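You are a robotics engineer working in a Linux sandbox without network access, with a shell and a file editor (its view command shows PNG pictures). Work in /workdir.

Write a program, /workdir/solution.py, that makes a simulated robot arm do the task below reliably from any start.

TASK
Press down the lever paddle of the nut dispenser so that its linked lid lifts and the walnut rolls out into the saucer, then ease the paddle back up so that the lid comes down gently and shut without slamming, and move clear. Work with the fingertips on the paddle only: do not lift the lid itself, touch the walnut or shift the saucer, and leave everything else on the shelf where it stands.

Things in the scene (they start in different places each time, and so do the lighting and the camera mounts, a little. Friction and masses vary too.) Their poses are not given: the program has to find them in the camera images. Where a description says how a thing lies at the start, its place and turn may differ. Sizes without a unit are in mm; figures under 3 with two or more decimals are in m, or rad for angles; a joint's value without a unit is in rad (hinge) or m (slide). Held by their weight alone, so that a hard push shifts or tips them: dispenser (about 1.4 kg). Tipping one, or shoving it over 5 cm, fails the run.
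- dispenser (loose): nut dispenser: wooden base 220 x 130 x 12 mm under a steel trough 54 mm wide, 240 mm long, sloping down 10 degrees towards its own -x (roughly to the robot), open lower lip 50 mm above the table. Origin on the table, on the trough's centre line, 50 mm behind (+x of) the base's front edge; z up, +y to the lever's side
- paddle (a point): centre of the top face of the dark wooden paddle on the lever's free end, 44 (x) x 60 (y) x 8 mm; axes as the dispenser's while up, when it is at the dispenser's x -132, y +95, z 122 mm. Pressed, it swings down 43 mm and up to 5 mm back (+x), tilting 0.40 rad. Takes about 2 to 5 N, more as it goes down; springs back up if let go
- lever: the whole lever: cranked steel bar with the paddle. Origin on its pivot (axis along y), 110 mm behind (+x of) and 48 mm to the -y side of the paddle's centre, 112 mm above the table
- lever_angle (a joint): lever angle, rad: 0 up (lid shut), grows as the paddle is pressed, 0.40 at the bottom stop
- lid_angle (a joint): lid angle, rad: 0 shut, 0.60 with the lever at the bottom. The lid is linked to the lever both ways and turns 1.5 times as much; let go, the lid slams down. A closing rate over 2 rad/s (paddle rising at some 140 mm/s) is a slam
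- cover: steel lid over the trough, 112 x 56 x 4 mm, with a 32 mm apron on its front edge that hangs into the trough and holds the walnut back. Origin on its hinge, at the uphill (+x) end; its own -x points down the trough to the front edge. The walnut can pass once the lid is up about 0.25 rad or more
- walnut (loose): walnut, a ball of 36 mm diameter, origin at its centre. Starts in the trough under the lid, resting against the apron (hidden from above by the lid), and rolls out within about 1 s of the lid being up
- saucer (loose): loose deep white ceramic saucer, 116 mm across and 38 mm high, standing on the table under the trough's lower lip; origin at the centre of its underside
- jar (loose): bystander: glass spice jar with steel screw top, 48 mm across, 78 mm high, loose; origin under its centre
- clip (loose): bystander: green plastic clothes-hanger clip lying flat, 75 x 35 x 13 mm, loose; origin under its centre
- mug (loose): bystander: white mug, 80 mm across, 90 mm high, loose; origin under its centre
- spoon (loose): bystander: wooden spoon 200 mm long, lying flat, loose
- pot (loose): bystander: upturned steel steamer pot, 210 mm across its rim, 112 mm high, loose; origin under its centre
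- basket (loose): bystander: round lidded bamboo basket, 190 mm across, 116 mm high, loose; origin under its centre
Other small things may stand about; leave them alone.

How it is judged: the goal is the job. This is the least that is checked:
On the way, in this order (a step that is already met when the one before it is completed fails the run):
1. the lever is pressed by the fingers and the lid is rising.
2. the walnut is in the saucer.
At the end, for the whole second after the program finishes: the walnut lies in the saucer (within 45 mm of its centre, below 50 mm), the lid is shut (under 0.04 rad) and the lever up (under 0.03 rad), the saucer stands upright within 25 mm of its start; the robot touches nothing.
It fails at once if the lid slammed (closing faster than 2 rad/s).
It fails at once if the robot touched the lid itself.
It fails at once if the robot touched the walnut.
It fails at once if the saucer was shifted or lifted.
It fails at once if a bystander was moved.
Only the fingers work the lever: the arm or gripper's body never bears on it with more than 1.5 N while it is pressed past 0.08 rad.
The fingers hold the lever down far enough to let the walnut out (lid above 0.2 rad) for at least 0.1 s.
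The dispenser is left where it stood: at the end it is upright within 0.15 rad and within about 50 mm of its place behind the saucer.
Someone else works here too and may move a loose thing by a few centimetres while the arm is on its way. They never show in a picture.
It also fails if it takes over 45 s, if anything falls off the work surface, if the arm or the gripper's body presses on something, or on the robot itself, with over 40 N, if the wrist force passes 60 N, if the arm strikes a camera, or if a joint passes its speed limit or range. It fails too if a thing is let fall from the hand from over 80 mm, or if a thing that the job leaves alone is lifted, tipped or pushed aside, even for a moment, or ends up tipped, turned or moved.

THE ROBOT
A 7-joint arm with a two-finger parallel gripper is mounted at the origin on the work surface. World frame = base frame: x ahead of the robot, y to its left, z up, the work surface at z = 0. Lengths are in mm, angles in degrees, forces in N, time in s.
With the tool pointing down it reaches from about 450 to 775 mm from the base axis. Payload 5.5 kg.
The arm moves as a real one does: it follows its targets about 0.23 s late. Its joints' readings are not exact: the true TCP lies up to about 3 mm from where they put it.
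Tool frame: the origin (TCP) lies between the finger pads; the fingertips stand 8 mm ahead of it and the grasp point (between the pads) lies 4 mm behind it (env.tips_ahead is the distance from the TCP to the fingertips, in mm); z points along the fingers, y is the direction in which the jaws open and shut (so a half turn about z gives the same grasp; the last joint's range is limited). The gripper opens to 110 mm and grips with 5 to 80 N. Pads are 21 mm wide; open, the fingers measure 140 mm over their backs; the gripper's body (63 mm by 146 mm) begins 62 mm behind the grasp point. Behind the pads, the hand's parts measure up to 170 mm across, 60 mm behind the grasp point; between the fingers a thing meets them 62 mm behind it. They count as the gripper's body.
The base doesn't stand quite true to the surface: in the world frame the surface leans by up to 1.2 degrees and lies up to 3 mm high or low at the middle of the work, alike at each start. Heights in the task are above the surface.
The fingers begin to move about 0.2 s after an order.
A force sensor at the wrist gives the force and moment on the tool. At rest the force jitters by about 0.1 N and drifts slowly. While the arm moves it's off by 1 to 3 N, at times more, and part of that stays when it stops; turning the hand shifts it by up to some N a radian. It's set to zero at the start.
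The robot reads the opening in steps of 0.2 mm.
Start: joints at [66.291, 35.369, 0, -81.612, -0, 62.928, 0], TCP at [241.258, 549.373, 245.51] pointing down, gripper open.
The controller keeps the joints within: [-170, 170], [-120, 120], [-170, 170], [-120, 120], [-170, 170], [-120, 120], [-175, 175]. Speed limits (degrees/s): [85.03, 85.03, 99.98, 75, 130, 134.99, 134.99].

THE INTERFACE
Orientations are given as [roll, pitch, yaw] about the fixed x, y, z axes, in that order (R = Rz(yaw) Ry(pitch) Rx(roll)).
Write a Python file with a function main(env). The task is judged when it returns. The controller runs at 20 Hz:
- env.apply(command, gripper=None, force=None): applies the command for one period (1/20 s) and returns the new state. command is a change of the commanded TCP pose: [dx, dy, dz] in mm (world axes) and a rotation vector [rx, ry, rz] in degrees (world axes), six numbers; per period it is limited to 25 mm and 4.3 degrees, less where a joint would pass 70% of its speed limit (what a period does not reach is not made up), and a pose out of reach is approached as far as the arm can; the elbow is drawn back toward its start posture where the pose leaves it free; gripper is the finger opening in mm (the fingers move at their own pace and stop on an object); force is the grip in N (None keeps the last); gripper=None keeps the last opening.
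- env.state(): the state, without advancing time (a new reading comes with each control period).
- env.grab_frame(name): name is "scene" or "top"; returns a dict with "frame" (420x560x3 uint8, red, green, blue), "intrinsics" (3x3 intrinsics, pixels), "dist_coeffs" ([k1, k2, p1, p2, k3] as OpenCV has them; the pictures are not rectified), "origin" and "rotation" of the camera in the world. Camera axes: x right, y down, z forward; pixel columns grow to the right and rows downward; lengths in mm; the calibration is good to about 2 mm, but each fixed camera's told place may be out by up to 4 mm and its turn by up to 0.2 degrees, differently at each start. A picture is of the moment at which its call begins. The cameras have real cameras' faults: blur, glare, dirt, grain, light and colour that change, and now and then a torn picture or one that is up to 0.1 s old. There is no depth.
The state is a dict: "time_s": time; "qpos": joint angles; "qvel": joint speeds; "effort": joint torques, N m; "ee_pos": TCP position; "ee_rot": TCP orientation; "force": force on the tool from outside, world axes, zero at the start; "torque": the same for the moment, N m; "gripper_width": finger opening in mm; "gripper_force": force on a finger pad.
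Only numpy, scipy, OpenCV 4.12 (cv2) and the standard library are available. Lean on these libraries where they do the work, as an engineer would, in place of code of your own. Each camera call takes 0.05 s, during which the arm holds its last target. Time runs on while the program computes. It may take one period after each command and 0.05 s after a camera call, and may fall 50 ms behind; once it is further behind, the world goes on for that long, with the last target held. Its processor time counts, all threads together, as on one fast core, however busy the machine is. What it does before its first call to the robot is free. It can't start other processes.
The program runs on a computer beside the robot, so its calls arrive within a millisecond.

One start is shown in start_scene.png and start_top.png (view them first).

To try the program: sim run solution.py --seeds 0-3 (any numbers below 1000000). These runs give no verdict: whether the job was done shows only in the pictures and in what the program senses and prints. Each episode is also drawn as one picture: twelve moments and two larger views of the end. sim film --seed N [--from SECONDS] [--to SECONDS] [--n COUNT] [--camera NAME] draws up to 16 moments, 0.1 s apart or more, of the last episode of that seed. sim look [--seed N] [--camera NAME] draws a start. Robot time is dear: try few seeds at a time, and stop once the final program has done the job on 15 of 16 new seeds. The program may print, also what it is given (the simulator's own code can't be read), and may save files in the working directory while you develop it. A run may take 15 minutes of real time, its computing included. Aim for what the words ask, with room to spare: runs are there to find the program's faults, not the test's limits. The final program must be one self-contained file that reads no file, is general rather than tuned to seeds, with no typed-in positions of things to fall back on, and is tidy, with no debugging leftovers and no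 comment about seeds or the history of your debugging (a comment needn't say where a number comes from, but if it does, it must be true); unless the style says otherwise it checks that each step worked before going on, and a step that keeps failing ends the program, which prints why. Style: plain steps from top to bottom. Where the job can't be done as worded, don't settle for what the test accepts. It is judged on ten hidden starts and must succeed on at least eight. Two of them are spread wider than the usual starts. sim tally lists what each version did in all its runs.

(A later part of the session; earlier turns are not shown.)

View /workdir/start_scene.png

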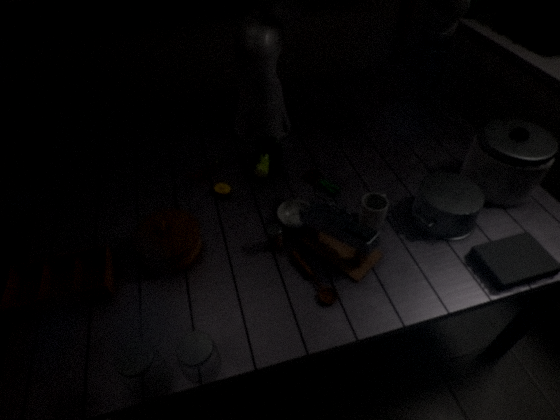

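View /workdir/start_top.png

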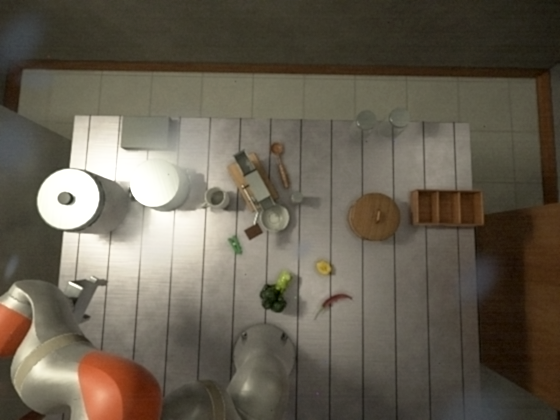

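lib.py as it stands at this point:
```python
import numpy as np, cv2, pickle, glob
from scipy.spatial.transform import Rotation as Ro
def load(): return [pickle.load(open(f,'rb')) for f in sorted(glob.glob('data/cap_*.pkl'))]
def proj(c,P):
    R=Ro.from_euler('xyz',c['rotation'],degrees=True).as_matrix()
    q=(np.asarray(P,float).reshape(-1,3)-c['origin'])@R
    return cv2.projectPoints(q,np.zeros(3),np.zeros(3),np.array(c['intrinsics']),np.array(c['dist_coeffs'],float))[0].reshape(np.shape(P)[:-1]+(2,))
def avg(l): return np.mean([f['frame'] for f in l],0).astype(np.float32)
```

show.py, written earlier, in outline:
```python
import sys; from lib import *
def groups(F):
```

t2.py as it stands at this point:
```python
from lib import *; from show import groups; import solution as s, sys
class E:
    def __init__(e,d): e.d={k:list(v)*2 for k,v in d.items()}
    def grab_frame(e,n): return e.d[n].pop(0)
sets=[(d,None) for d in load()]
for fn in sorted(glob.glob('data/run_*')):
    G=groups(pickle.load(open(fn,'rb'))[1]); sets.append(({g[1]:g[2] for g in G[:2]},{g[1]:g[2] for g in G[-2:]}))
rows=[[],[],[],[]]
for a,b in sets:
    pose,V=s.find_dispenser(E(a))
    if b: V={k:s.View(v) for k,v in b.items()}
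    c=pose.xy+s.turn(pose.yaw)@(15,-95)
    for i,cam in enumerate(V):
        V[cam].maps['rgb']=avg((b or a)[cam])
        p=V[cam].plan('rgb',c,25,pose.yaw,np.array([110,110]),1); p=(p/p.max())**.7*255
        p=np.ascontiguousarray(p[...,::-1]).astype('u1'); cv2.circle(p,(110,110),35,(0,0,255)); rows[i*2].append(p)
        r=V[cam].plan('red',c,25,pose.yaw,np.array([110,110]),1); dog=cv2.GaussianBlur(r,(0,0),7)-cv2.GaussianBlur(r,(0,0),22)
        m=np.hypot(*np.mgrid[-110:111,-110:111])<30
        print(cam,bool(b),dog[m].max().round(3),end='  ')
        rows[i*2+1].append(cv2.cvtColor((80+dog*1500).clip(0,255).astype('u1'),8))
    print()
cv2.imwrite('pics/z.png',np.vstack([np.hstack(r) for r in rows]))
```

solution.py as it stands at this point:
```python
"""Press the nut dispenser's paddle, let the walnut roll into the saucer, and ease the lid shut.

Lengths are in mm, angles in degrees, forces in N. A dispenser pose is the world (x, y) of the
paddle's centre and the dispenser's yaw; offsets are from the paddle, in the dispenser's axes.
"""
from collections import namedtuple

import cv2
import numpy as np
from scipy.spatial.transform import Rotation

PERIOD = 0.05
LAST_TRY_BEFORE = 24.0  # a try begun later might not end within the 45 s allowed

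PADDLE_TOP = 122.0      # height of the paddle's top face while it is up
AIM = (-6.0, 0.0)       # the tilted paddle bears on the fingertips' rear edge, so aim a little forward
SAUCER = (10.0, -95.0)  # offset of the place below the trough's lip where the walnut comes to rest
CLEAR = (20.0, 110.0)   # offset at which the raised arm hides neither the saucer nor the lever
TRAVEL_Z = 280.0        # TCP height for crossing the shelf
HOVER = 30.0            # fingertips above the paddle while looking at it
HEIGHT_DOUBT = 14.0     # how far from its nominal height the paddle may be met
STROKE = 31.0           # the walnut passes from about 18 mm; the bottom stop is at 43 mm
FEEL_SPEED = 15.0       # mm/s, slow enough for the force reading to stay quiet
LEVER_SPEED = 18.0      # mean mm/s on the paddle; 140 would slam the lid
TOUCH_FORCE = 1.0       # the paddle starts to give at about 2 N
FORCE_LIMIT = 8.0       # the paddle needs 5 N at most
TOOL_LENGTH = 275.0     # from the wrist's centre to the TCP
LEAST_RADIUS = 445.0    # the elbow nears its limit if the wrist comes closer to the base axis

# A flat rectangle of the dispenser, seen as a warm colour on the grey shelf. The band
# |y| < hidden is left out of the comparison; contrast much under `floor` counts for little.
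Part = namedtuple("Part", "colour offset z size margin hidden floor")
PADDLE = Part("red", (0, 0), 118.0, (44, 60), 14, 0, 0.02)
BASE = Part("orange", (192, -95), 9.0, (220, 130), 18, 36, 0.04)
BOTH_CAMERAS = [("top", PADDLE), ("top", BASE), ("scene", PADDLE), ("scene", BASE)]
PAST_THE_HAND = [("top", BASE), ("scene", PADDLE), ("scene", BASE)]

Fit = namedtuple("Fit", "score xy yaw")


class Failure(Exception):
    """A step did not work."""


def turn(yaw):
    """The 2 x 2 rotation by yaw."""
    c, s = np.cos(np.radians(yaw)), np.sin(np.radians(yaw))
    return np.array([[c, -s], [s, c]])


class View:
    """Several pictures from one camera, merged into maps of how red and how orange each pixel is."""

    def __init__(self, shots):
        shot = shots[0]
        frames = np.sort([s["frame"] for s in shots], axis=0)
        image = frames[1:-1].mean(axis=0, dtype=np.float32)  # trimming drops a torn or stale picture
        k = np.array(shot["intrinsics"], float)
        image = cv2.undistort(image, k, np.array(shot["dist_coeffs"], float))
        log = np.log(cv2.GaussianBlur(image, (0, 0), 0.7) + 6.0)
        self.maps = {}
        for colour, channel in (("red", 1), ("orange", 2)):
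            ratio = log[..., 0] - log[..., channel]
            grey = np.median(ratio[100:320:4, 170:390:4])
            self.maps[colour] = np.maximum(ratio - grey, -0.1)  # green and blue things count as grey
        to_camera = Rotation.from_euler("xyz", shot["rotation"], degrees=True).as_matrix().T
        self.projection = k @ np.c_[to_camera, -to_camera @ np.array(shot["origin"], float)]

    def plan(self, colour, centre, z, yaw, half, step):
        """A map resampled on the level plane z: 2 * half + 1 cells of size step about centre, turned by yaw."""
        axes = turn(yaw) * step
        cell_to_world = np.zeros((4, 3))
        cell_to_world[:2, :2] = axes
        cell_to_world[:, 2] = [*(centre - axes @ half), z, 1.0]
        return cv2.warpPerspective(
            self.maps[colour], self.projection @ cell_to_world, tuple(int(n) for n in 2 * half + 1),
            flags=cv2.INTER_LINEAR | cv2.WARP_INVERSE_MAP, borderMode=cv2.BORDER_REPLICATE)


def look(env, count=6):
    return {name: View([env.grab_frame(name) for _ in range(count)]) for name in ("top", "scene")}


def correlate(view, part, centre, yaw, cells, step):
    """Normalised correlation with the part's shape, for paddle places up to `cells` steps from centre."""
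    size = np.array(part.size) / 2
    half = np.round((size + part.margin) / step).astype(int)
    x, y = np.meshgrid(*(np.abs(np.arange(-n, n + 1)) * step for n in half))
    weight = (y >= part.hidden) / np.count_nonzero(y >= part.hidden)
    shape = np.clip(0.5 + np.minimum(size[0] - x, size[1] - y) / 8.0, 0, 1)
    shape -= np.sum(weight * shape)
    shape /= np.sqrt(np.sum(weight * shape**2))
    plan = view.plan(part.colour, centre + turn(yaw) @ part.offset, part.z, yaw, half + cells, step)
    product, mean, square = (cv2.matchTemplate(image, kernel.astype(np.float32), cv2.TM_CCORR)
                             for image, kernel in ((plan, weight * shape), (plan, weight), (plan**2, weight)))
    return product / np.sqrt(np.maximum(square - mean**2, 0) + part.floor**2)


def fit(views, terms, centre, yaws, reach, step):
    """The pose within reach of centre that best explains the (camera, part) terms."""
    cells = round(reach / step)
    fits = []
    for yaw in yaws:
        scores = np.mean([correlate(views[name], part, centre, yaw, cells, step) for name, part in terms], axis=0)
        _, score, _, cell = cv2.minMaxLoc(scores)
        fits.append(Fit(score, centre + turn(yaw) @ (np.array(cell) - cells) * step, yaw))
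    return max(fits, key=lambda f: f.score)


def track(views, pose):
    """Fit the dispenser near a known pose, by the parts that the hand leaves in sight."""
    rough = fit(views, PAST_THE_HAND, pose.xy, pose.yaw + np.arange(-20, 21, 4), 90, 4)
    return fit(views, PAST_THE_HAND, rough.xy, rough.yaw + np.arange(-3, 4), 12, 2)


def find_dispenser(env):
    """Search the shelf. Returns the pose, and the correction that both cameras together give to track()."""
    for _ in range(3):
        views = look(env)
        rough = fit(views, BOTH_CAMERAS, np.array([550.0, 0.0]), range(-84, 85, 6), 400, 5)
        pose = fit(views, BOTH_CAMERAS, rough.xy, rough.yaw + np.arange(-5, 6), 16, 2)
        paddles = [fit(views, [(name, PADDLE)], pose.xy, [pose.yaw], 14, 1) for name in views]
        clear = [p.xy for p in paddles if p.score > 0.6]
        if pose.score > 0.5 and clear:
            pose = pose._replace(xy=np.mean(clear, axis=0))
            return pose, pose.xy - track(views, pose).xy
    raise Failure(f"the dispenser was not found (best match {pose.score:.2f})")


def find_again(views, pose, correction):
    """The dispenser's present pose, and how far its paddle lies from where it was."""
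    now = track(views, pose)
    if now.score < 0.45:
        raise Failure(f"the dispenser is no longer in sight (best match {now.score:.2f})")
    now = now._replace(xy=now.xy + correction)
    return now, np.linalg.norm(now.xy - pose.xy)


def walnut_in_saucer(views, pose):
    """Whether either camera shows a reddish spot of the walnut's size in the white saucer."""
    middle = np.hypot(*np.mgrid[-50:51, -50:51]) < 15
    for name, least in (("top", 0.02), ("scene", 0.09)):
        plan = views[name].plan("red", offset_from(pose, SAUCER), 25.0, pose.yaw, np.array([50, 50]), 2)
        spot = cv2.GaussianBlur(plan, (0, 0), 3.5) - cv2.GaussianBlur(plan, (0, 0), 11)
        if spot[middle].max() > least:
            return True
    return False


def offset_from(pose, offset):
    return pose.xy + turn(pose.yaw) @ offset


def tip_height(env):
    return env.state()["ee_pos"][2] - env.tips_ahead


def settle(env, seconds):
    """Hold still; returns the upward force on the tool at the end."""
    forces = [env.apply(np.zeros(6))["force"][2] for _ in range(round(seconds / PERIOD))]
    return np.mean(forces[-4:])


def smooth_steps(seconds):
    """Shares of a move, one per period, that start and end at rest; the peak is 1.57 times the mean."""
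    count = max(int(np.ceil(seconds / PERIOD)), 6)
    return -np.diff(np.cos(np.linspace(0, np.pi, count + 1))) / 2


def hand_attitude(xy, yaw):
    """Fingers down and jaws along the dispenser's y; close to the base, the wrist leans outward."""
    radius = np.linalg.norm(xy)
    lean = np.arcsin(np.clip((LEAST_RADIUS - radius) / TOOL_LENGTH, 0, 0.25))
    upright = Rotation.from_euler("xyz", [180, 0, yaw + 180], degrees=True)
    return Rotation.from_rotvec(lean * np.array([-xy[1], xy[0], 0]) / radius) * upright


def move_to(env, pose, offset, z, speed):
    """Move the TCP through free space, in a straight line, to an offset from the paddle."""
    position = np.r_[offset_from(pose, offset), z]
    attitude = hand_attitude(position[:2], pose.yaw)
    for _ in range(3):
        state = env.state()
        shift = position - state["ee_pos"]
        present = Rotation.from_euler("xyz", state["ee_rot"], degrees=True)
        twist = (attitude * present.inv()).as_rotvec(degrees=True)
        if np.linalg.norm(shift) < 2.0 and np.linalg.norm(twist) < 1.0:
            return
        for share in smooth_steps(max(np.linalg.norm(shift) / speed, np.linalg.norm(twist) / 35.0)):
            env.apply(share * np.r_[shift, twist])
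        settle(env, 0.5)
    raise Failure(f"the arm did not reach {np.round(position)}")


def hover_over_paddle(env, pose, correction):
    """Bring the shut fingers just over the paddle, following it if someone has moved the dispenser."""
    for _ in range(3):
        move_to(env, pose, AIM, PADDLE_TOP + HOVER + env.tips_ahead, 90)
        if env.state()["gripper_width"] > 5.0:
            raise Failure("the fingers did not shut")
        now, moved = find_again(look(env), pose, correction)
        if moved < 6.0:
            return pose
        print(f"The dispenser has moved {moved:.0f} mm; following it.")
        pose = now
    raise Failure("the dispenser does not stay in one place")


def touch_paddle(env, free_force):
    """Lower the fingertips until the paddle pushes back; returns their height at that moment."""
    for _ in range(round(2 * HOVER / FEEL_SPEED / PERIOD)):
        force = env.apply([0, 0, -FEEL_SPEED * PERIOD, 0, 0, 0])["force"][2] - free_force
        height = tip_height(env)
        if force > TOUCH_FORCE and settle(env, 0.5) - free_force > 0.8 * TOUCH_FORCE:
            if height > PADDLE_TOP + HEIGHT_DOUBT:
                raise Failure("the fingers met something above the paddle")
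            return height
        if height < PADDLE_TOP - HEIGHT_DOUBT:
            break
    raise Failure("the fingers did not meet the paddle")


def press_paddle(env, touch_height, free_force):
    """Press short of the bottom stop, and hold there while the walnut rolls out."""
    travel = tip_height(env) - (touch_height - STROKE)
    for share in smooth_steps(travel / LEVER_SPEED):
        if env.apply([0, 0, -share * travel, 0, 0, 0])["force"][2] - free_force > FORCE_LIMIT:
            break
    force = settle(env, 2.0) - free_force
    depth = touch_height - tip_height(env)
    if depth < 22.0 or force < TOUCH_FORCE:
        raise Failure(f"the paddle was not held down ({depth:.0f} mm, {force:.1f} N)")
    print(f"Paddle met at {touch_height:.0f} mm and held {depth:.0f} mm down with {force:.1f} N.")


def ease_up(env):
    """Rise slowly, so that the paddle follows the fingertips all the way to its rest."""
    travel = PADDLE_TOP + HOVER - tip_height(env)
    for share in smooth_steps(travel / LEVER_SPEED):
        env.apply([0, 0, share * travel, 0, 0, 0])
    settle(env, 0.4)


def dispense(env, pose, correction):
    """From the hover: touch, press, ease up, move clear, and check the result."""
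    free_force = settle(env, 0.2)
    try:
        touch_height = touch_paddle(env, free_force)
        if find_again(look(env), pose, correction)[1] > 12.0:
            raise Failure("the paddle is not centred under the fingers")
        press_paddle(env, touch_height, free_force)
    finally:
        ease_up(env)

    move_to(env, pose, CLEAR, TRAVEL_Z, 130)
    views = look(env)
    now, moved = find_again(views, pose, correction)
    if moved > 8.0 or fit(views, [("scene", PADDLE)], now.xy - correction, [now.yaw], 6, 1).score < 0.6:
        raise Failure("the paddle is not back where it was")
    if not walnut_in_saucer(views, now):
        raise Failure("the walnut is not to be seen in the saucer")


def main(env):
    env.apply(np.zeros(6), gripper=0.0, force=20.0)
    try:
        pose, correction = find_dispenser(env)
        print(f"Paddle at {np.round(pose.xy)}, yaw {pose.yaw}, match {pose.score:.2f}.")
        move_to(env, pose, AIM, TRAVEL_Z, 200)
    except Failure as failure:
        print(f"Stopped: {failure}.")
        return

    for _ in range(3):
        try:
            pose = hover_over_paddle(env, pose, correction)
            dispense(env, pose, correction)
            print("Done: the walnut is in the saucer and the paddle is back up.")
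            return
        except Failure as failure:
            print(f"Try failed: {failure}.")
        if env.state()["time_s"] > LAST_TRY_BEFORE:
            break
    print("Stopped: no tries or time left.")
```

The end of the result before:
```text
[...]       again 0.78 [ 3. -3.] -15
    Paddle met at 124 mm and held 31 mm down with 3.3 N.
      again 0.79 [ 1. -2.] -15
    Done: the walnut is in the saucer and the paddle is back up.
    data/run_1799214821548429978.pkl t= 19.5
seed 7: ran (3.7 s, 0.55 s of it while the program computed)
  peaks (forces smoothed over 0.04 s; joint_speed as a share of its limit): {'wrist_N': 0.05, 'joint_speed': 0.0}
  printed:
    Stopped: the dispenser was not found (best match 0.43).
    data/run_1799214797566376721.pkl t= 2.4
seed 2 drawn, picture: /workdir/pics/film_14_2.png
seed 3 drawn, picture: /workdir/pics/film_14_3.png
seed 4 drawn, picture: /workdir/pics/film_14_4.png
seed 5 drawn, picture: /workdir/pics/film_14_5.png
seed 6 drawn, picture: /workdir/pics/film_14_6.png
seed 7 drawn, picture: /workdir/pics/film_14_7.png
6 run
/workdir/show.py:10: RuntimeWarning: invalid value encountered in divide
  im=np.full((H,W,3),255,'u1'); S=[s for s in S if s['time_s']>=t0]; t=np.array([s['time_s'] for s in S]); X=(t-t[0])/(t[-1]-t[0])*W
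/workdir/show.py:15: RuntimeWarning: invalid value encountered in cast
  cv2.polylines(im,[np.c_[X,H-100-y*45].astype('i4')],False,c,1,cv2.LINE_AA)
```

```bash
cd /workdir; cat > t3.py <<'E'
from lib import *; from show import groups; import solution as s, sys
G=groups(pickle.load(open(sys.argv[1],'rb'))[1]); d={g[1]:g[2] for g in G[:2]}
V={k:s.View(v) for k,v in d.items()}
r=s.fit(V,s.BOTH_CAMERAS,np.array([550.,0]),range(-84,85,6),400,5); print(r)
for t in s.BOTH_CAMERAS: print(t[0],t[1].colour,s.fit(V,[t],r.xy,[r.yaw],14,1), s.fit(V,[t],np.array([550.,0]),range(-84,85,6),400,5))
R=[]
for c in d:
    im=avg(d[c]); im=(im/np.percentile(im,99.5)).clip(0,1)**.7*255
    R.append(np.hstack([im[...,::-1]]+[cv2.cvtColor((80+V[c].maps[k]*400).clip(0,255),8) for k in('red','orange')]).astype('u1'))
cv2.imwrite('pics/z.png',np.vstack(R))
E
python3 t3.py data/run_1799214797566376721.pkl
```

View /workdir/pics/z.png

```text
Fit(score=0.43762001395225525, xy=array([447.68078519,  64.65893814]), yaw=6)
top red Fit(score=0.9031359553337097, xy=array([448.15266477,  69.73607608]), yaw=6) Fit(score=0.9110123515129089, xy=array([447.15814288,  69.63154762]), yaw=6)
top orange Fit(score=0.7674888372421265, xy=array([442.3408246 ,  58.06463599]), yaw=6) Fit(score=0.7971458435058594, xy=array([443.23081803,  59.16368635]), yaw=6)
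scene red Fit(score=-0.13135790824890137, xy=array([463.06749022,  52.19903009]), yaw=6) Fit(score=0.9052035808563232, xy=array([ 456.02670987, -239.36169439]), yaw=-48)
scene orange Fit(score=0.4557896852493286, xy=array([461.60409173,  66.12233663]), yaw=6) Fit(score=0.5658851861953735, xy=array([ 250., -365.]), yaw=0)
```

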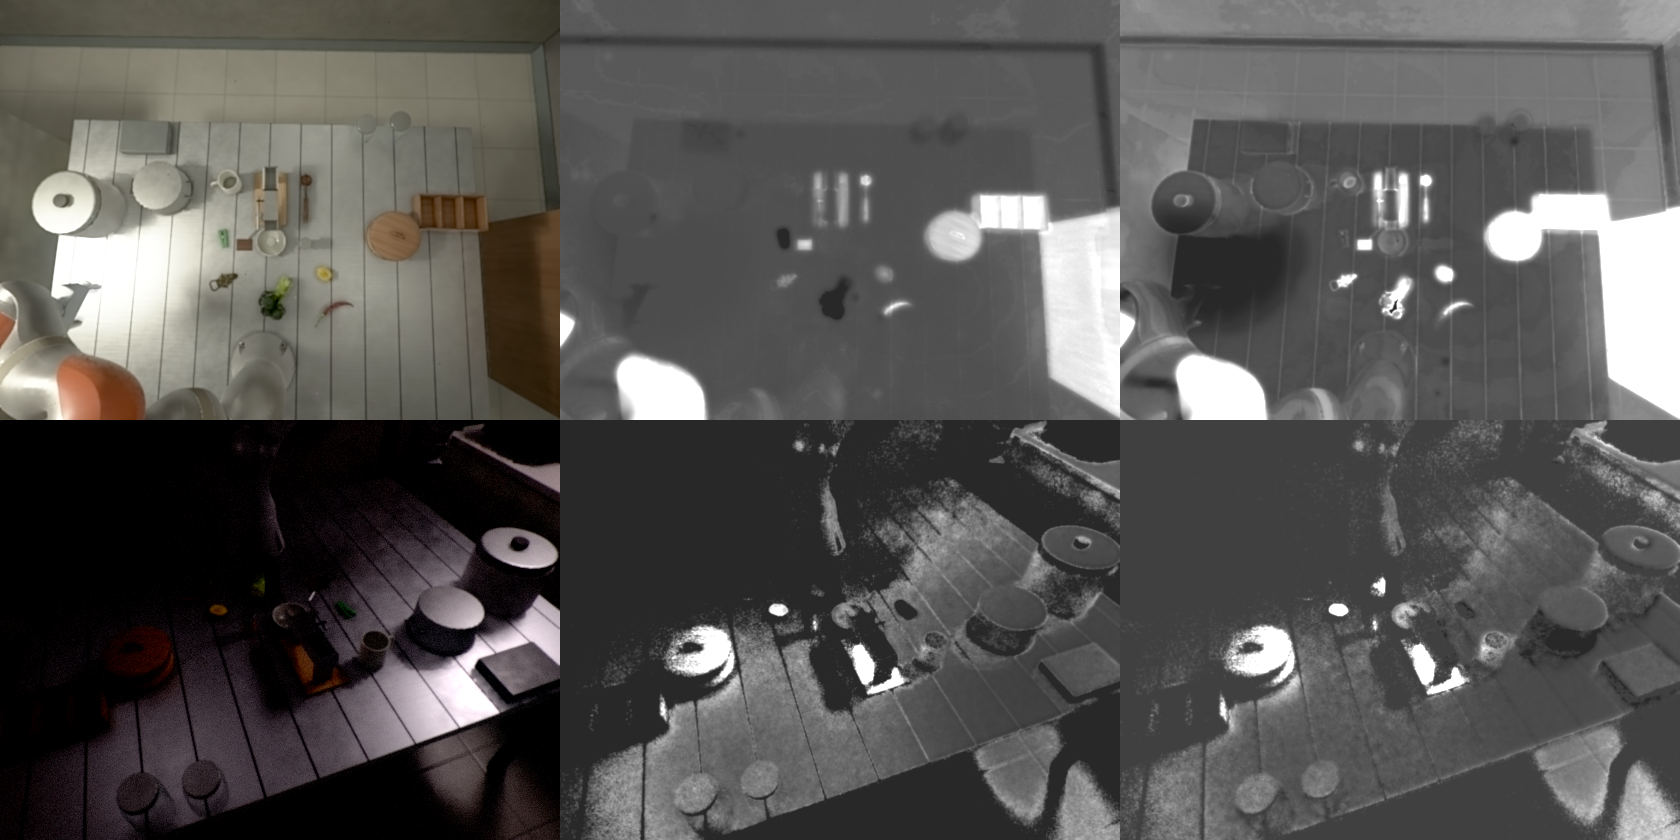

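```bash
cd /workdir; mkdir -p looks; time (for s in $(seq 100 147); do for c in top scene; do f=$(sim look --seed $s --camera $c | awk '{print $2}'); mv $f looks/${s}_$c.png; done; done); ls looks | wc -l
cat > t4.py <<'E'
from lib import *; import solution as s
d0=load()[2]; T={'top':[],'scene':[]}
for seed in range(100,148):
    out=[]
    for c in T:
        im=cv2.imread(f'looks/{seed}_{c}.png')[...,::-1]; sh=dict(d0[c][0],frame=im)
        V={c:s.View([sh]*3)}; terms=[(c,s.PADDLE),(c,s.BASE)]
        r=s.fit(V,terms,np.array([550.,0]),range(-60,61,6),400,5)
        out.append(f"{c} {r.xy.round()} {r.yaw} "+' '.join('%.2f'%s.fit(V,[t],r.xy,[r.yaw],10,2).score for t in terms))
        u,v=proj(sh,np.array([[600,40,60.]]))[0].astype(int); cr=im[v-75:v+75,u-75:u+75].astype('f4'); cr=((cr/np.percentile(cr,99.5)).clip(0,1)**.7*255).astype('u1')
        cr=cv2.resize(cr[...,::-1],None,fx=1.6,fy=1.6,interpolation=cv2.INTER_CUBIC); p=(proj(sh,np.r_[r.xy,118][None])[0]-[u-75,v-75])*1.6
        cv2.circle(cr,tuple(int(x) for x in p),2,(0,255,255),-1); cv2.putText(cr,str(seed),(2,14),0,.5,(0,255,255)); T[c].append(cr)
    print(seed,*out,sep=' | ')
for c in T: cv2.imwrite(f'pics/z_{c}.png',np.vstack([np.hstack(T[c][i:i+8]) for i in range(0,48,8)]))
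E
python3 t4.py
```

View /workdir/pics/z_top.png

View /workdir/pics/z_scene.png

```text
96
100 | top [522. 231.] -12 0.90 0.59 | scene [ 464. -248.] -54 0.83 0.22
101 | top [570.  72.] -12 0.86 0.74 | scene [535.  49.] -12 0.93 0.89
102 | top [542. 171.] -18 0.88 0.69 | scene [ 443. -246.] -42 0.83 0.39
103 | top [491.  85.] 12 0.89 0.62 | scene [472.  72.] 6 0.81 0.59
104 | top [495.  74.] -24 0.90 0.76 | scene [ 490. -241.] -54 0.79 0.35
105 | top [483. 178.] -6 0.59 0.65 | scene [467. 186.] -12 0.94 0.54
106 | top [485. -42.] 18 0.90 0.75 | scene [474. -41.] 18 0.94 0.51
107 | top [525.  35.] 0 0.89 0.75 | scene [505.  40.] 0 0.92 0.52
108 | top [480.   0.] 0 0.84 0.73 | scene [478.  28.] -6 0.89 0.79
109 | top [430. 107.] 12 0.89 0.73 | scene [443.  69.] 12 0.86 0.53
110 | top [492.  45.] 24 0.91 0.69 | scene [523.  37.] 24 0.89 0.58
111 | top [440.  80.] 0 0.89 0.75 | scene [473.  79.] -6 0.83 0.73
112 | top [443. 177.] -6 0.86 0.61 | scene [453. 194.] -12 0.88 0.70
113 | top [460. -88.] -12 0.91 0.69 | scene [454. -92.] -12 0.85 0.88
114 | top [ 403. -149.] 12 0.90 0.56 | scene [ 422. -165.] 12 0.90 0.63
115 | top [420.  -5.] 18 0.87 0.72 | scene [447. -39.] 18 0.93 0.52
116 | top [ 344. -248.] -12 0.80 0.10 | scene [475. 110.] 0 0.95 0.54
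117 | top [427.   7.] 18 0.91 0.67 | scene [461.  12.] 12 0.89 0.59
118 | top [457. 115.] -6 0.86 0.69 | scene [464.  94.] -6 0.88 0.72
119 | top [410.   5.] 0 0.89 0.78 | scene [455. -15.] 0 0.88 0.61
120 | top [520. -91.] -12 0.87 0.71 | scene [ 522. -107.] -12 0.94 0.81
121 | top [442.  72.] -6 0.91 0.77 | scene [480. 102.] -12 0.91 0.83
122 | top [438.  21.] 18 0.88 0.75 | scene [460. -14.] 18 0.93 0.55
123 | top [467. -37.] 18 0.88 0.60 | scene [507. -46.] 18 0.92 0.53
124 | top [459.   6.] 6 0.89 0.77 | scene [456.  35.] 6 0.94 0.53
125 | top [523.  33.] 18 0.65 0.66 | scene [530.  14.] 18 0.94 0.58
126 | top [437. 164.] 6 0.83 0.66 | scene [420. 155.] 0 0.92 0.57
127 | top [425.  -3.] 30 0.87 0.73 | scene [ 446. -239.] -60 0.85 0.37
128 | top [452. 118.] -12 0.85 0.75 | scene [ 424. -237.] -42 0.85 0.30
129 | top [422. -42.] 18 0.91 0.65 | scene [ 479. -266.] -60 0.81 0.32
130 | top [431. -83.] -6 0.88 0.69 | scene [469. -57.] -6 0.92 0.93
131 | top [475. 112.] 12 0.88 0.64 | scene [466. 105.] 12 0.90 0.55
132 | top [490.  85.] 0 0.87 0.75 | scene [475. 110.] 0 0.93 0.55
133 | top [538.  18.] -12 0.89 0.75 | scene [541.   7.] -12 0.94 0.91
134 | top [455.  91.] 6 0.87 0.71 | scene [459.  56.] 6 0.92 0.54
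135 | top [ 406. -157.] 24 0.89 0.51 | scene [ 423. -298.] -6 0.49 0.67
136 | top [449.  91.] -6 0.90 0.81 | scene [453.  81.] -6 0.92 0.73
137 | top [475. -53.] 6 0.88 0.78 | scene [477. -73.] 6 0.94 0.65
138 | top [461.  -5.] 30 0.89 0.69 | scene [453. -33.] 30 0.89 0.57
139 | top [471.  37.] -12 0.91 0.76 | scene [488.  20.] -18 0.88 0.88
140 | top [441.  54.] 12 0.91 0.84 | scene [416.  28.] 12 0.88 0.58
141 | top [534. 111.] -24 0.86 0.71 | scene [539.  87.] -24 0.92 0.86
142 | top [498. -65.] -6 0.90 0.52 | scene [488. -64.] -6 0.87 0.92
143 | top [472.  74.] -6 0.90 0.71 | scene [508.  91.] -12 0.75 0.67
144 | top [465.  -4.] 6 0.70 0.75 | scene [470.   5.] 0 0.94 0.56
145 | top [475.   3.] -6 0.90 0.70 | scene [499. -10.] -6 0.93 0.89
146 | top [542. -16.] 6 0.90 0.73 | scene [527. -23.] 6 0.95 0.48
147 | top [463. 121.] -12 0.87 0.76 | scene [456.  86.] -12 0.84 0.80

real	3m39.313s
user	0m3.815s
sys	0m1.031s
```

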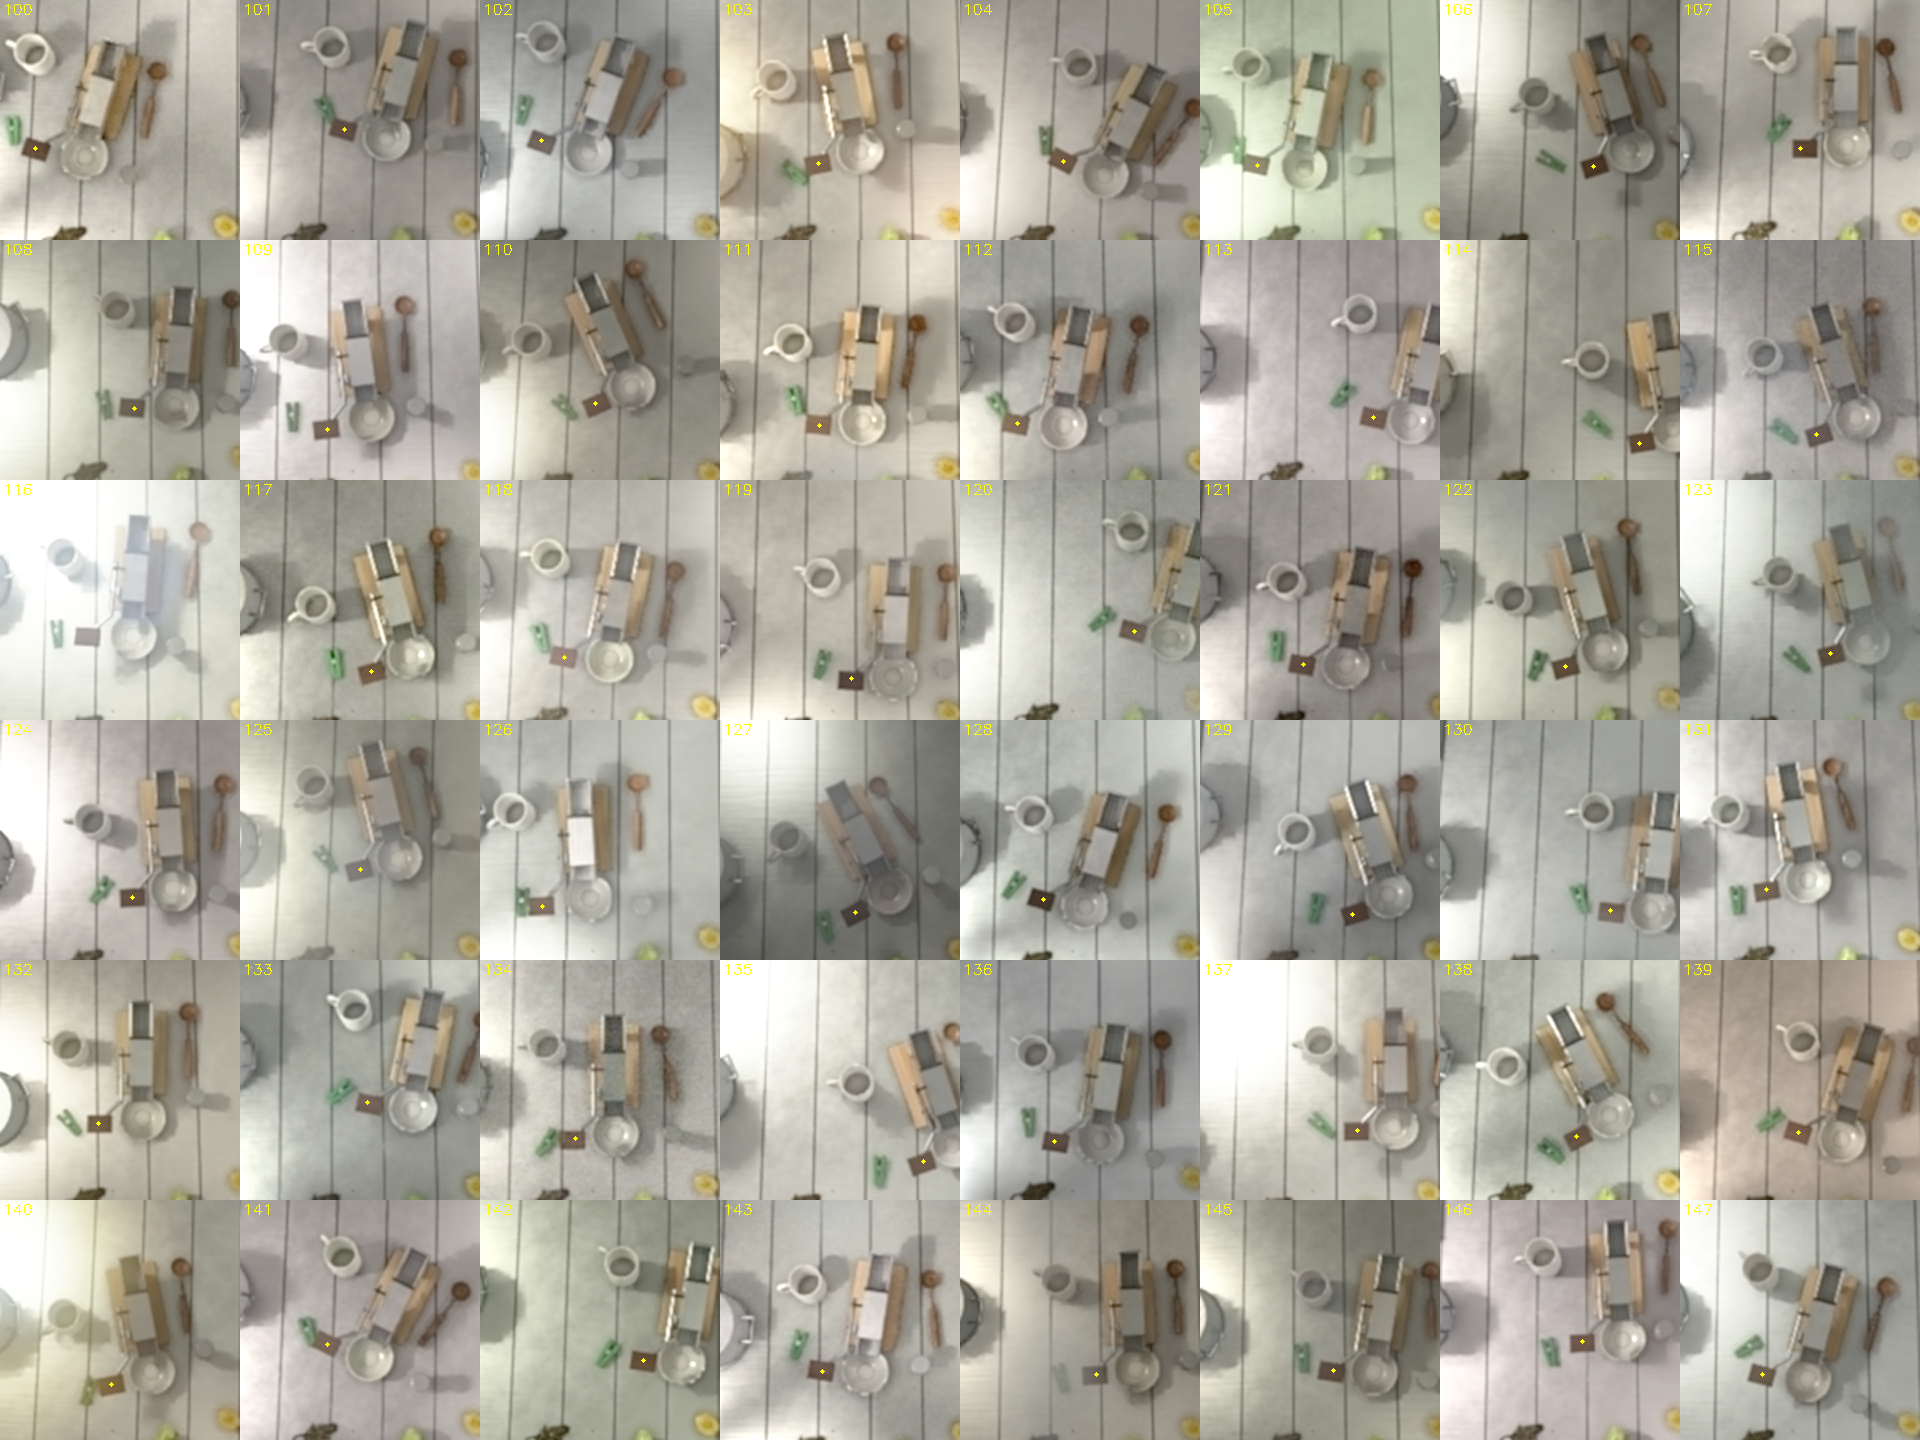

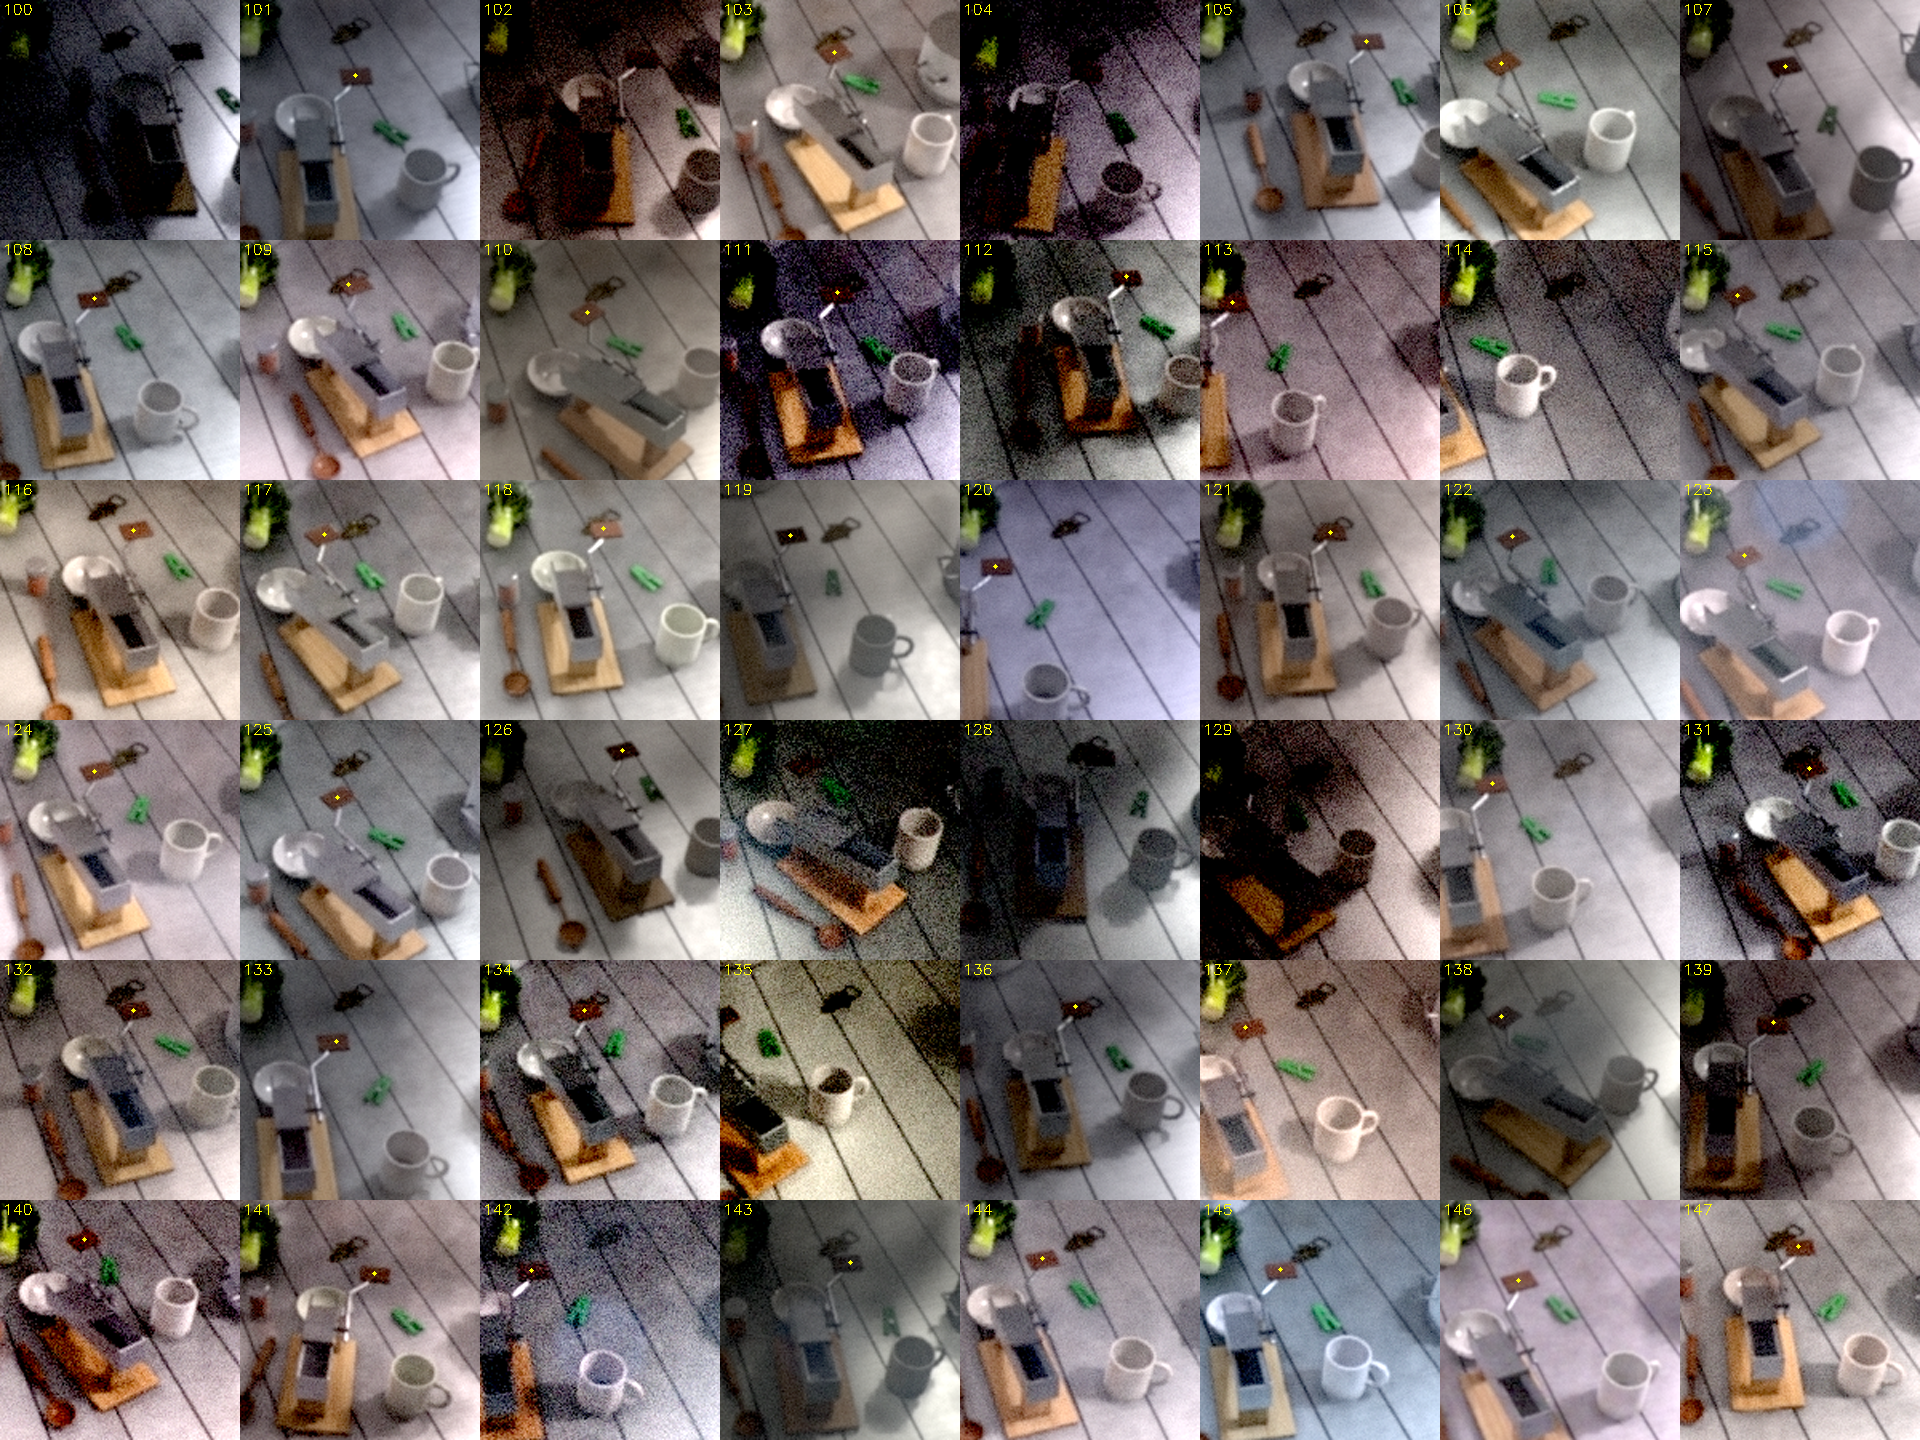

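```bash
cd /workdir; cp solution.py v1.py; python3 - <<'E'
s=open('solution.py').read()
def rep(a,b):
    global s
    assert s.count(a)==1,a
    s=s.replace(a,b)
def between(a,b,new):
    global s
    i=s.index(a); j=s.index(b,i) if b else len(s); s=s[:i]+new+s[j:]
rep('from scipy.spatial','from scipy.ndimage import median_filter\nfrom scipy.spatial')
rep('''            grey = np.median(ratio[100:320:4, 170:390:4])
''','''            grey = cv2.resize(median_filter(ratio[4::8, 4::8], 13), ratio.shape[::-1])  # the local colour cast
''')
between('CLEAR = (','TRAVEL_Z','CLEAR_SWING = 30.0      # swung this far left of the paddle, the arm hides nothing from the cameras\n')
between('def fit(','def walnut_in','''def fit(views, terms, centre, yaws, reach, step):
    """The pose within reach of centre that best explains the (camera, part) terms.

    Every part must show, but it is enough that one camera shows it: either may be dark or dazzled.
    """
    cells = round(reach / step)
    fits = []
    for yaw in yaws:
        evidence = {}
        for name, part in terms:
            match = correlate(views[name], part, centre, yaw, cells, step)
            evidence.setdefault(part, []).append(np.maximum(match, 0) ** 2)
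        scores = np.prod([np.mean(e, axis=0) for e in evidence.values()], axis=0) ** (0.5 / len(evidence))
        _, score, _, cell = cv2.minMaxLoc(scores)
        fits.append(Fit(score, centre + turn(yaw) @ (np.array(cell) - cells) * step, yaw))
    return max(fits, key=lambda f: f.score)


def locate(views):
    """Search the shelf for the dispenser, then centre the pose on the paddle itself."""
    rough = fit(views, BOTH_CAMERAS, np.array([550.0, 0.0]), range(-54, 55, 6), 400, 5)
    pose = fit(views, BOTH_CAMERAS, rough.xy, rough.yaw + np.arange(-5, 6), 16, 2)
    paddles = [fit(views, [(name, PADDLE)], pose.xy, [pose.yaw], 14, 1) for name in ("top", "scene")]
    weights = np.maximum([p.score - 0.55 for p in paddles], 0) * [2, 1]  # the view from above is the surer
    if pose.score < 0.48 or not weights.any():
        raise Failure(f"the dispenser was not found (best match {pose.score:.2f})")
    return pose._replace(xy=np.average([p.xy for p in paddles], axis=0, weights=weights))


def check_in_place(before, now, pose, tolerance):
    """Fail if the parts that the hand leaves in sight now fit clearly better somewhere else."""
    terms = [term for term in PAST_THE_HAND if fit(before, [term], pose.xy, [pose.yaw], 10, 2).score > 0.45]
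    if not terms:
        return
    was = fit(before, terms, pose.xy, pose.yaw + np.arange(-3, 4), 12, 2)
    here = fit(now, terms, was.xy, was.yaw + np.arange(-1, 2), 4, 2)
    best = fit(now, terms, was.xy, was.yaw + np.arange(-15, 16, 3), 72, 3)
    moved = np.linalg.norm(best.xy - was.xy)
    if moved > tolerance and best.score > max(here.score + 0.02, 0.6 * was.score):
        raise Failure(f"the dispenser has been moved by about {moved:.0f} mm")


''')
between('def hand_attitude','def touch_paddle','''def move_to(env, xy, z, yaw, speed):
    """Swing the TCP about the base through free space, fingers down and jaws across the given yaw."""
    radius = np.linalg.norm(xy)
    lean = np.arcsin(np.clip((LEAST_RADIUS - radius) / TOOL_LENGTH, 0, 0.25))  # keeps the wrist far enough out
    attitude = (Rotation.from_rotvec(lean * np.array([-xy[1], xy[0], 0]) / radius)
                * Rotation.from_euler("xyz", [180, 0, yaw + 180], degrees=True))
    goal = np.array([radius, np.arctan2(xy[1], xy[0]), z])
    for _ in range(3):
        state = env.state()
        position = np.array(state["ee_pos"])
        distance = np.linalg.norm(np.r_[xy, z] - position)
        present = Rotation.from_euler("xyz", state["ee_rot"], degrees=True)
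        twist = (attitude * present.inv()).as_rotvec(degrees=True)
        if distance < 2.0 and np.linalg.norm(twist) < 1.0:
            return
        shares = smooth_steps(max(distance / speed, np.linalg.norm(twist) / 35.0))
        start = np.array([np.hypot(*position[:2]), np.arctan2(position[1], position[0]), position[2]])
        r, angle, height = (start + np.outer(np.r_[0, np.cumsum(shares)], goal - start)).T
        steps = np.diff(np.c_[r * np.cos(angle), r * np.sin(angle), height], axis=0)
        for step, share in zip(steps, shares):
            env.apply(np.r_[step, share * twist])
        settle(env, 0.5)
    raise Failure(f"the arm did not reach {np.round(xy)} at height {z:.0f}")


def move_clear(env, pose):
    """Rise, then swing aside so that both cameras see the dispenser and the saucer."""
    xy = offset_from(pose, AIM)
    move_to(env, xy, TRAVEL_Z, pose.yaw, 150)
    move_to(env, turn(CLEAR_SWING) @ xy, TRAVEL_Z, pose.yaw + CLEAR_SWING, 250)


''')
between('def dispense',None,'''def dispense(env):
    """One try at the whole job. It begins and ends with the arm clear of the dispenser."""
    # 1. Find the paddle.
    before = look(env)
    pose = locate(before)
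    print(f"Paddle at {np.round(pose.xy)}, yaw {pose.yaw}, match {pose.score:.2f}.")

    try:
        # 2. Bring the shut fingers just over it, and see that it is still there.
        aim = offset_from(pose, AIM)
        move_to(env, aim, TRAVEL_Z, pose.yaw, 220)
        move_to(env, aim, PADDLE_TOP + HOVER + env.tips_ahead, pose.yaw, 110)
        if env.state()["gripper_width"] > 5.0:
            raise Failure("the fingers did not shut")
        check_in_place(before, look(env), pose, 8.0)

        # 3. Feel for it, press it and hold; whatever happens, let it up gently.
        free_force = settle(env, 0.2)
        try:
            touch_height = touch_paddle(env, free_force)
            check_in_place(before, look(env), pose, 14.0)
            press_paddle(env, touch_height, free_force)
        finally:
            ease_up(env)
    finally:
        # 4. Move clear.
        move_clear(env, pose)

    # 5. Check the result. The lid is linked to the lever, so it is shut when the paddle is up.
    after = look(env)
    if np.linalg.norm(locate(after).xy - pose.xy) > 8.0:
        raise Failure("the paddle is not back where it was")
    if not walnut_in_saucer(after, pose):
        raise Failure("the walnut is not to be seen in the saucer")


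def main(env):
    env.apply(np.zeros(6), gripper=0.0, force=20.0)
    for _ in range(4):
        try:
            dispense(env)
            print("Done: the walnut is in the saucer and the paddle is back up.")
            return
        except Failure as failure:
            print(f"Try failed: {failure}.")
        if env.state()["time_s"] > LAST_TRY_BEFORE:
            break
    print("Stopped: no tries or time left.")
''')
rep('LAST_TRY_BEFORE = 24.0','LAST_TRY_BEFORE = 22.0')
open('solution.py','w').write(s)
w=open('wrap.py').read(); open('wrap.py','w').write(w[:w.index('_fa=')])
E
cat > t5.py <<'E'
from lib import *; from show import groups; import solution as s, time
cv2.setNumThreads(1)
def alt(V,xy):
    b=(0,)
    for c in [(x,y) for x in range(250,900,100) for y in range(-350,400,100)]:
        if np.abs(np.array(c)-xy).max()>110:
            f=s.fit(V,s.BOTH_CAMERAS,np.array(c,float),range(-54,55,12),50,5); b=max(b,(round(f.score,2),*f.xy.round()))
    return b
def tr(V):
    try: p=s.locate(V); return p,f'{p.score:.2f} {p.xy.round()} {p.yaw}'
    except s.Failure as e: return None,str(e)[-10:]
blank=lambda sh: s.View([dict(sh,frame=np.zeros((420,560,3),'u1'))]*3)
for fn in sorted(glob.glob('data/run_*')):
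    G=groups(pickle.load(open(fn,'rb'))[1]); d={g[1]:g[2] for g in G[:2]}
    V={k:s.View(v) for k,v in d.items()}; p,t=tr(V)
    print(t,'alt',alt(V,p.xy)[0],'| top only',tr(dict(V,scene=blank(d['scene'][0])))[1],'| scene only',tr(dict(V,top=blank(d['top'][0])))[1])
d0=load()[2]
for seed in range(100,148):
    V={c:s.View([dict(d0[c][0],frame=cv2.imread(f'looks/{seed}_{c}.png')[...,::-1])]*3) for c in d0}
    print(seed,'| top only',tr(dict(V,scene=blank(d0['scene'][0])))[1],'| scene only',tr(dict(V,top=blank(d0['top'][0])))[1])
E
python3 t5.py
```

```text
0.74 [543.  73.] -25 alt 0.43 | top only atch 0.43) | scene only 0.59 [543.  73.] -25
0.72 [514. 180.] 1 alt 0.47 | top only 0.53 [511. 179.] 2 | scene only 0.49 [516. 182.] 0
0.84 [464.  24.] -12 alt 0.39 | top only 0.58 [464.  23.] -12 | scene only 0.62 [464.  25.] -12
0.73 [501. 102.] 1 alt 0.38 | top only 0.55 [504. 101.] 1 | scene only 0.50 [494. 104.] 0
0.80 [530.  99.] -18 alt 0.43 | top only 0.55 [533.  98.] -18 | scene only 0.62 [523. 101.] -18
0.74 [486.  67.] 3 alt 0.47 | top only 0.57 [489.  66.] 3 | scene only 0.49 [481.  68.] 2
0.64 [447.  70.] 3 alt 0.45 | top only 0.59 [448.  70.] 3 | scene only atch 0.38)
0.81 [499. 147.] -15 alt 0.44 | top only 0.54 [500. 145.] -14 | scene only 0.61 [497. 149.] -15
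100 | top only 0.51 [522. 231.] -14 | scene only atch 0.31)
101 | top only 0.56 [569.  75.] -12 | scene only 0.63 [535.  48.] -11
102 | top only 0.55 [540. 173.] -17 | scene only atch 0.39)
103 | top only 0.52 [491.  86.] 12 | scene only atch 0.47)
104 | top only 0.58 [498.  75.] -25 | scene only atch 0.37)
105 | top only atch 0.44) | scene only 0.48 [467. 189.] -14
106 | top only 0.58 [487. -45.] 20 | scene only atch 0.46)
107 | top only 0.58 [527.  25.] 2 | scene only atch 0.47)
108 | top only 0.56 [483.   7.] -3 | scene only 0.59 [476.  25.] -5
109 | top only 0.57 [431. 112.] 10 | scene only atch 0.47)
110 | top only 0.56 [490.  42.] 25 | scene only 0.51 [522.  34.] 24
111 | top only 0.58 [442.  84.] -2 | scene only 0.54 [474.  76.] -5
112 | top only 0.50 [442. 180.] -8 | scene only 0.55 [450. 194.] -12
113 | top only 0.56 [461. -88.] -12 | scene only 0.61 [455. -92.] -11
114 | top only 0.50 [ 406. -153.] 14 | scene only 0.55 [ 423. -164.] 9
115 | top only 0.56 [419. -11.] 21 | scene only 0.49 [448. -37.] 18
116 | top only atch 0.26) | scene only 0.50 [473. 115.] -2
117 | top only 0.55 [426.   7.] 17 | scene only 0.51 [459.   7.] 15
118 | top only 0.55 [460. 117.] -8 | scene only 0.56 [463.  95.] -7
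119 | top only 0.59 [408.   8.] -1 | scene only 0.53 [455. -14.] -2
120 | top only 0.55 [522. -86.] -14 | scene only 0.61 [ 521. -104.] -12
121 | top only 0.59 [442.  76.] -8 | scene only 0.61 [477. 102.] -12
122 | top only 0.57 [437.  21.] 17 | scene only 0.51 [462. -13.] 19
123 | top only 0.52 [466. -37.] 18 | scene only 0.50 [508. -45.] 16
124 | top only 0.58 [460.   6.] 5 | scene only atch 0.47)
125 | top only atch 0.47) | scene only 0.52 [528.  15.] 18
126 | top only 0.52 [439. 164.] 7 | scene only 0.50 [420. 153.] 2
127 | top only 0.56 [425.  -2.] 30 | scene only atch 0.38)
128 | top only 0.57 [454. 123.] -14 | scene only atch 0.33)
129 | top only 0.54 [425. -47.] 19 | scene only atch 0.30)
130 | top only 0.54 [428. -85.] -6 | scene only 0.65 [469. -61.] -5
131 | top only 0.53 [474. 112.] 12 | scene only 0.48 [465. 110.] 10
132 | top only 0.57 [491.  82.] 2 | scene only atch 0.46)
133 | top only 0.58 [537.  13.] -9 | scene only 0.63 [538.   0.] -10
134 | top only 0.56 [454.  97.] 3 | scene only 0.50 [458.  57.] 3
135 | top only atch 0.48) | scene only atch 0.40)
136 | top only 0.60 [449.  90.] -6 | scene only 0.60 [456.  80.] -8
137 | top only 0.59 [476. -49.] 4 | scene only 0.56 [479. -69.] 3
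138 | top only 0.55 [460.  -8.] 29 | scene only 0.50 [453. -32.] 29
139 | top only 0.60 [471.  40.] -15 | scene only 0.62 [489.  18.] -16
140 | top only 0.61 [442.  54.] 13 | scene only 0.49 [413.  26.] 14
141 | top only 0.55 [535. 109.] -23 | scene only 0.63 [540.  86.] -23
142 | top only 0.48 [498. -65.] -7 | scene only 0.63 [485. -60.] -8
143 | top only 0.57 [475.  79.] -8 | scene only 0.49 [503.  84.] -10
144 | top only 0.51 [466.  -2.] 6 | scene only 0.50 [471.   3.] 0
145 | top only 0.56 [474.   8.] -7 | scene only 0.64 [501. -10.] -7
146 | top only 0.58 [540. -15.] 4 | scene only atch 0.45)
147 | top only 0.57 [465. 122.] -12 | scene only 0.57 [456.  86.] -12
```

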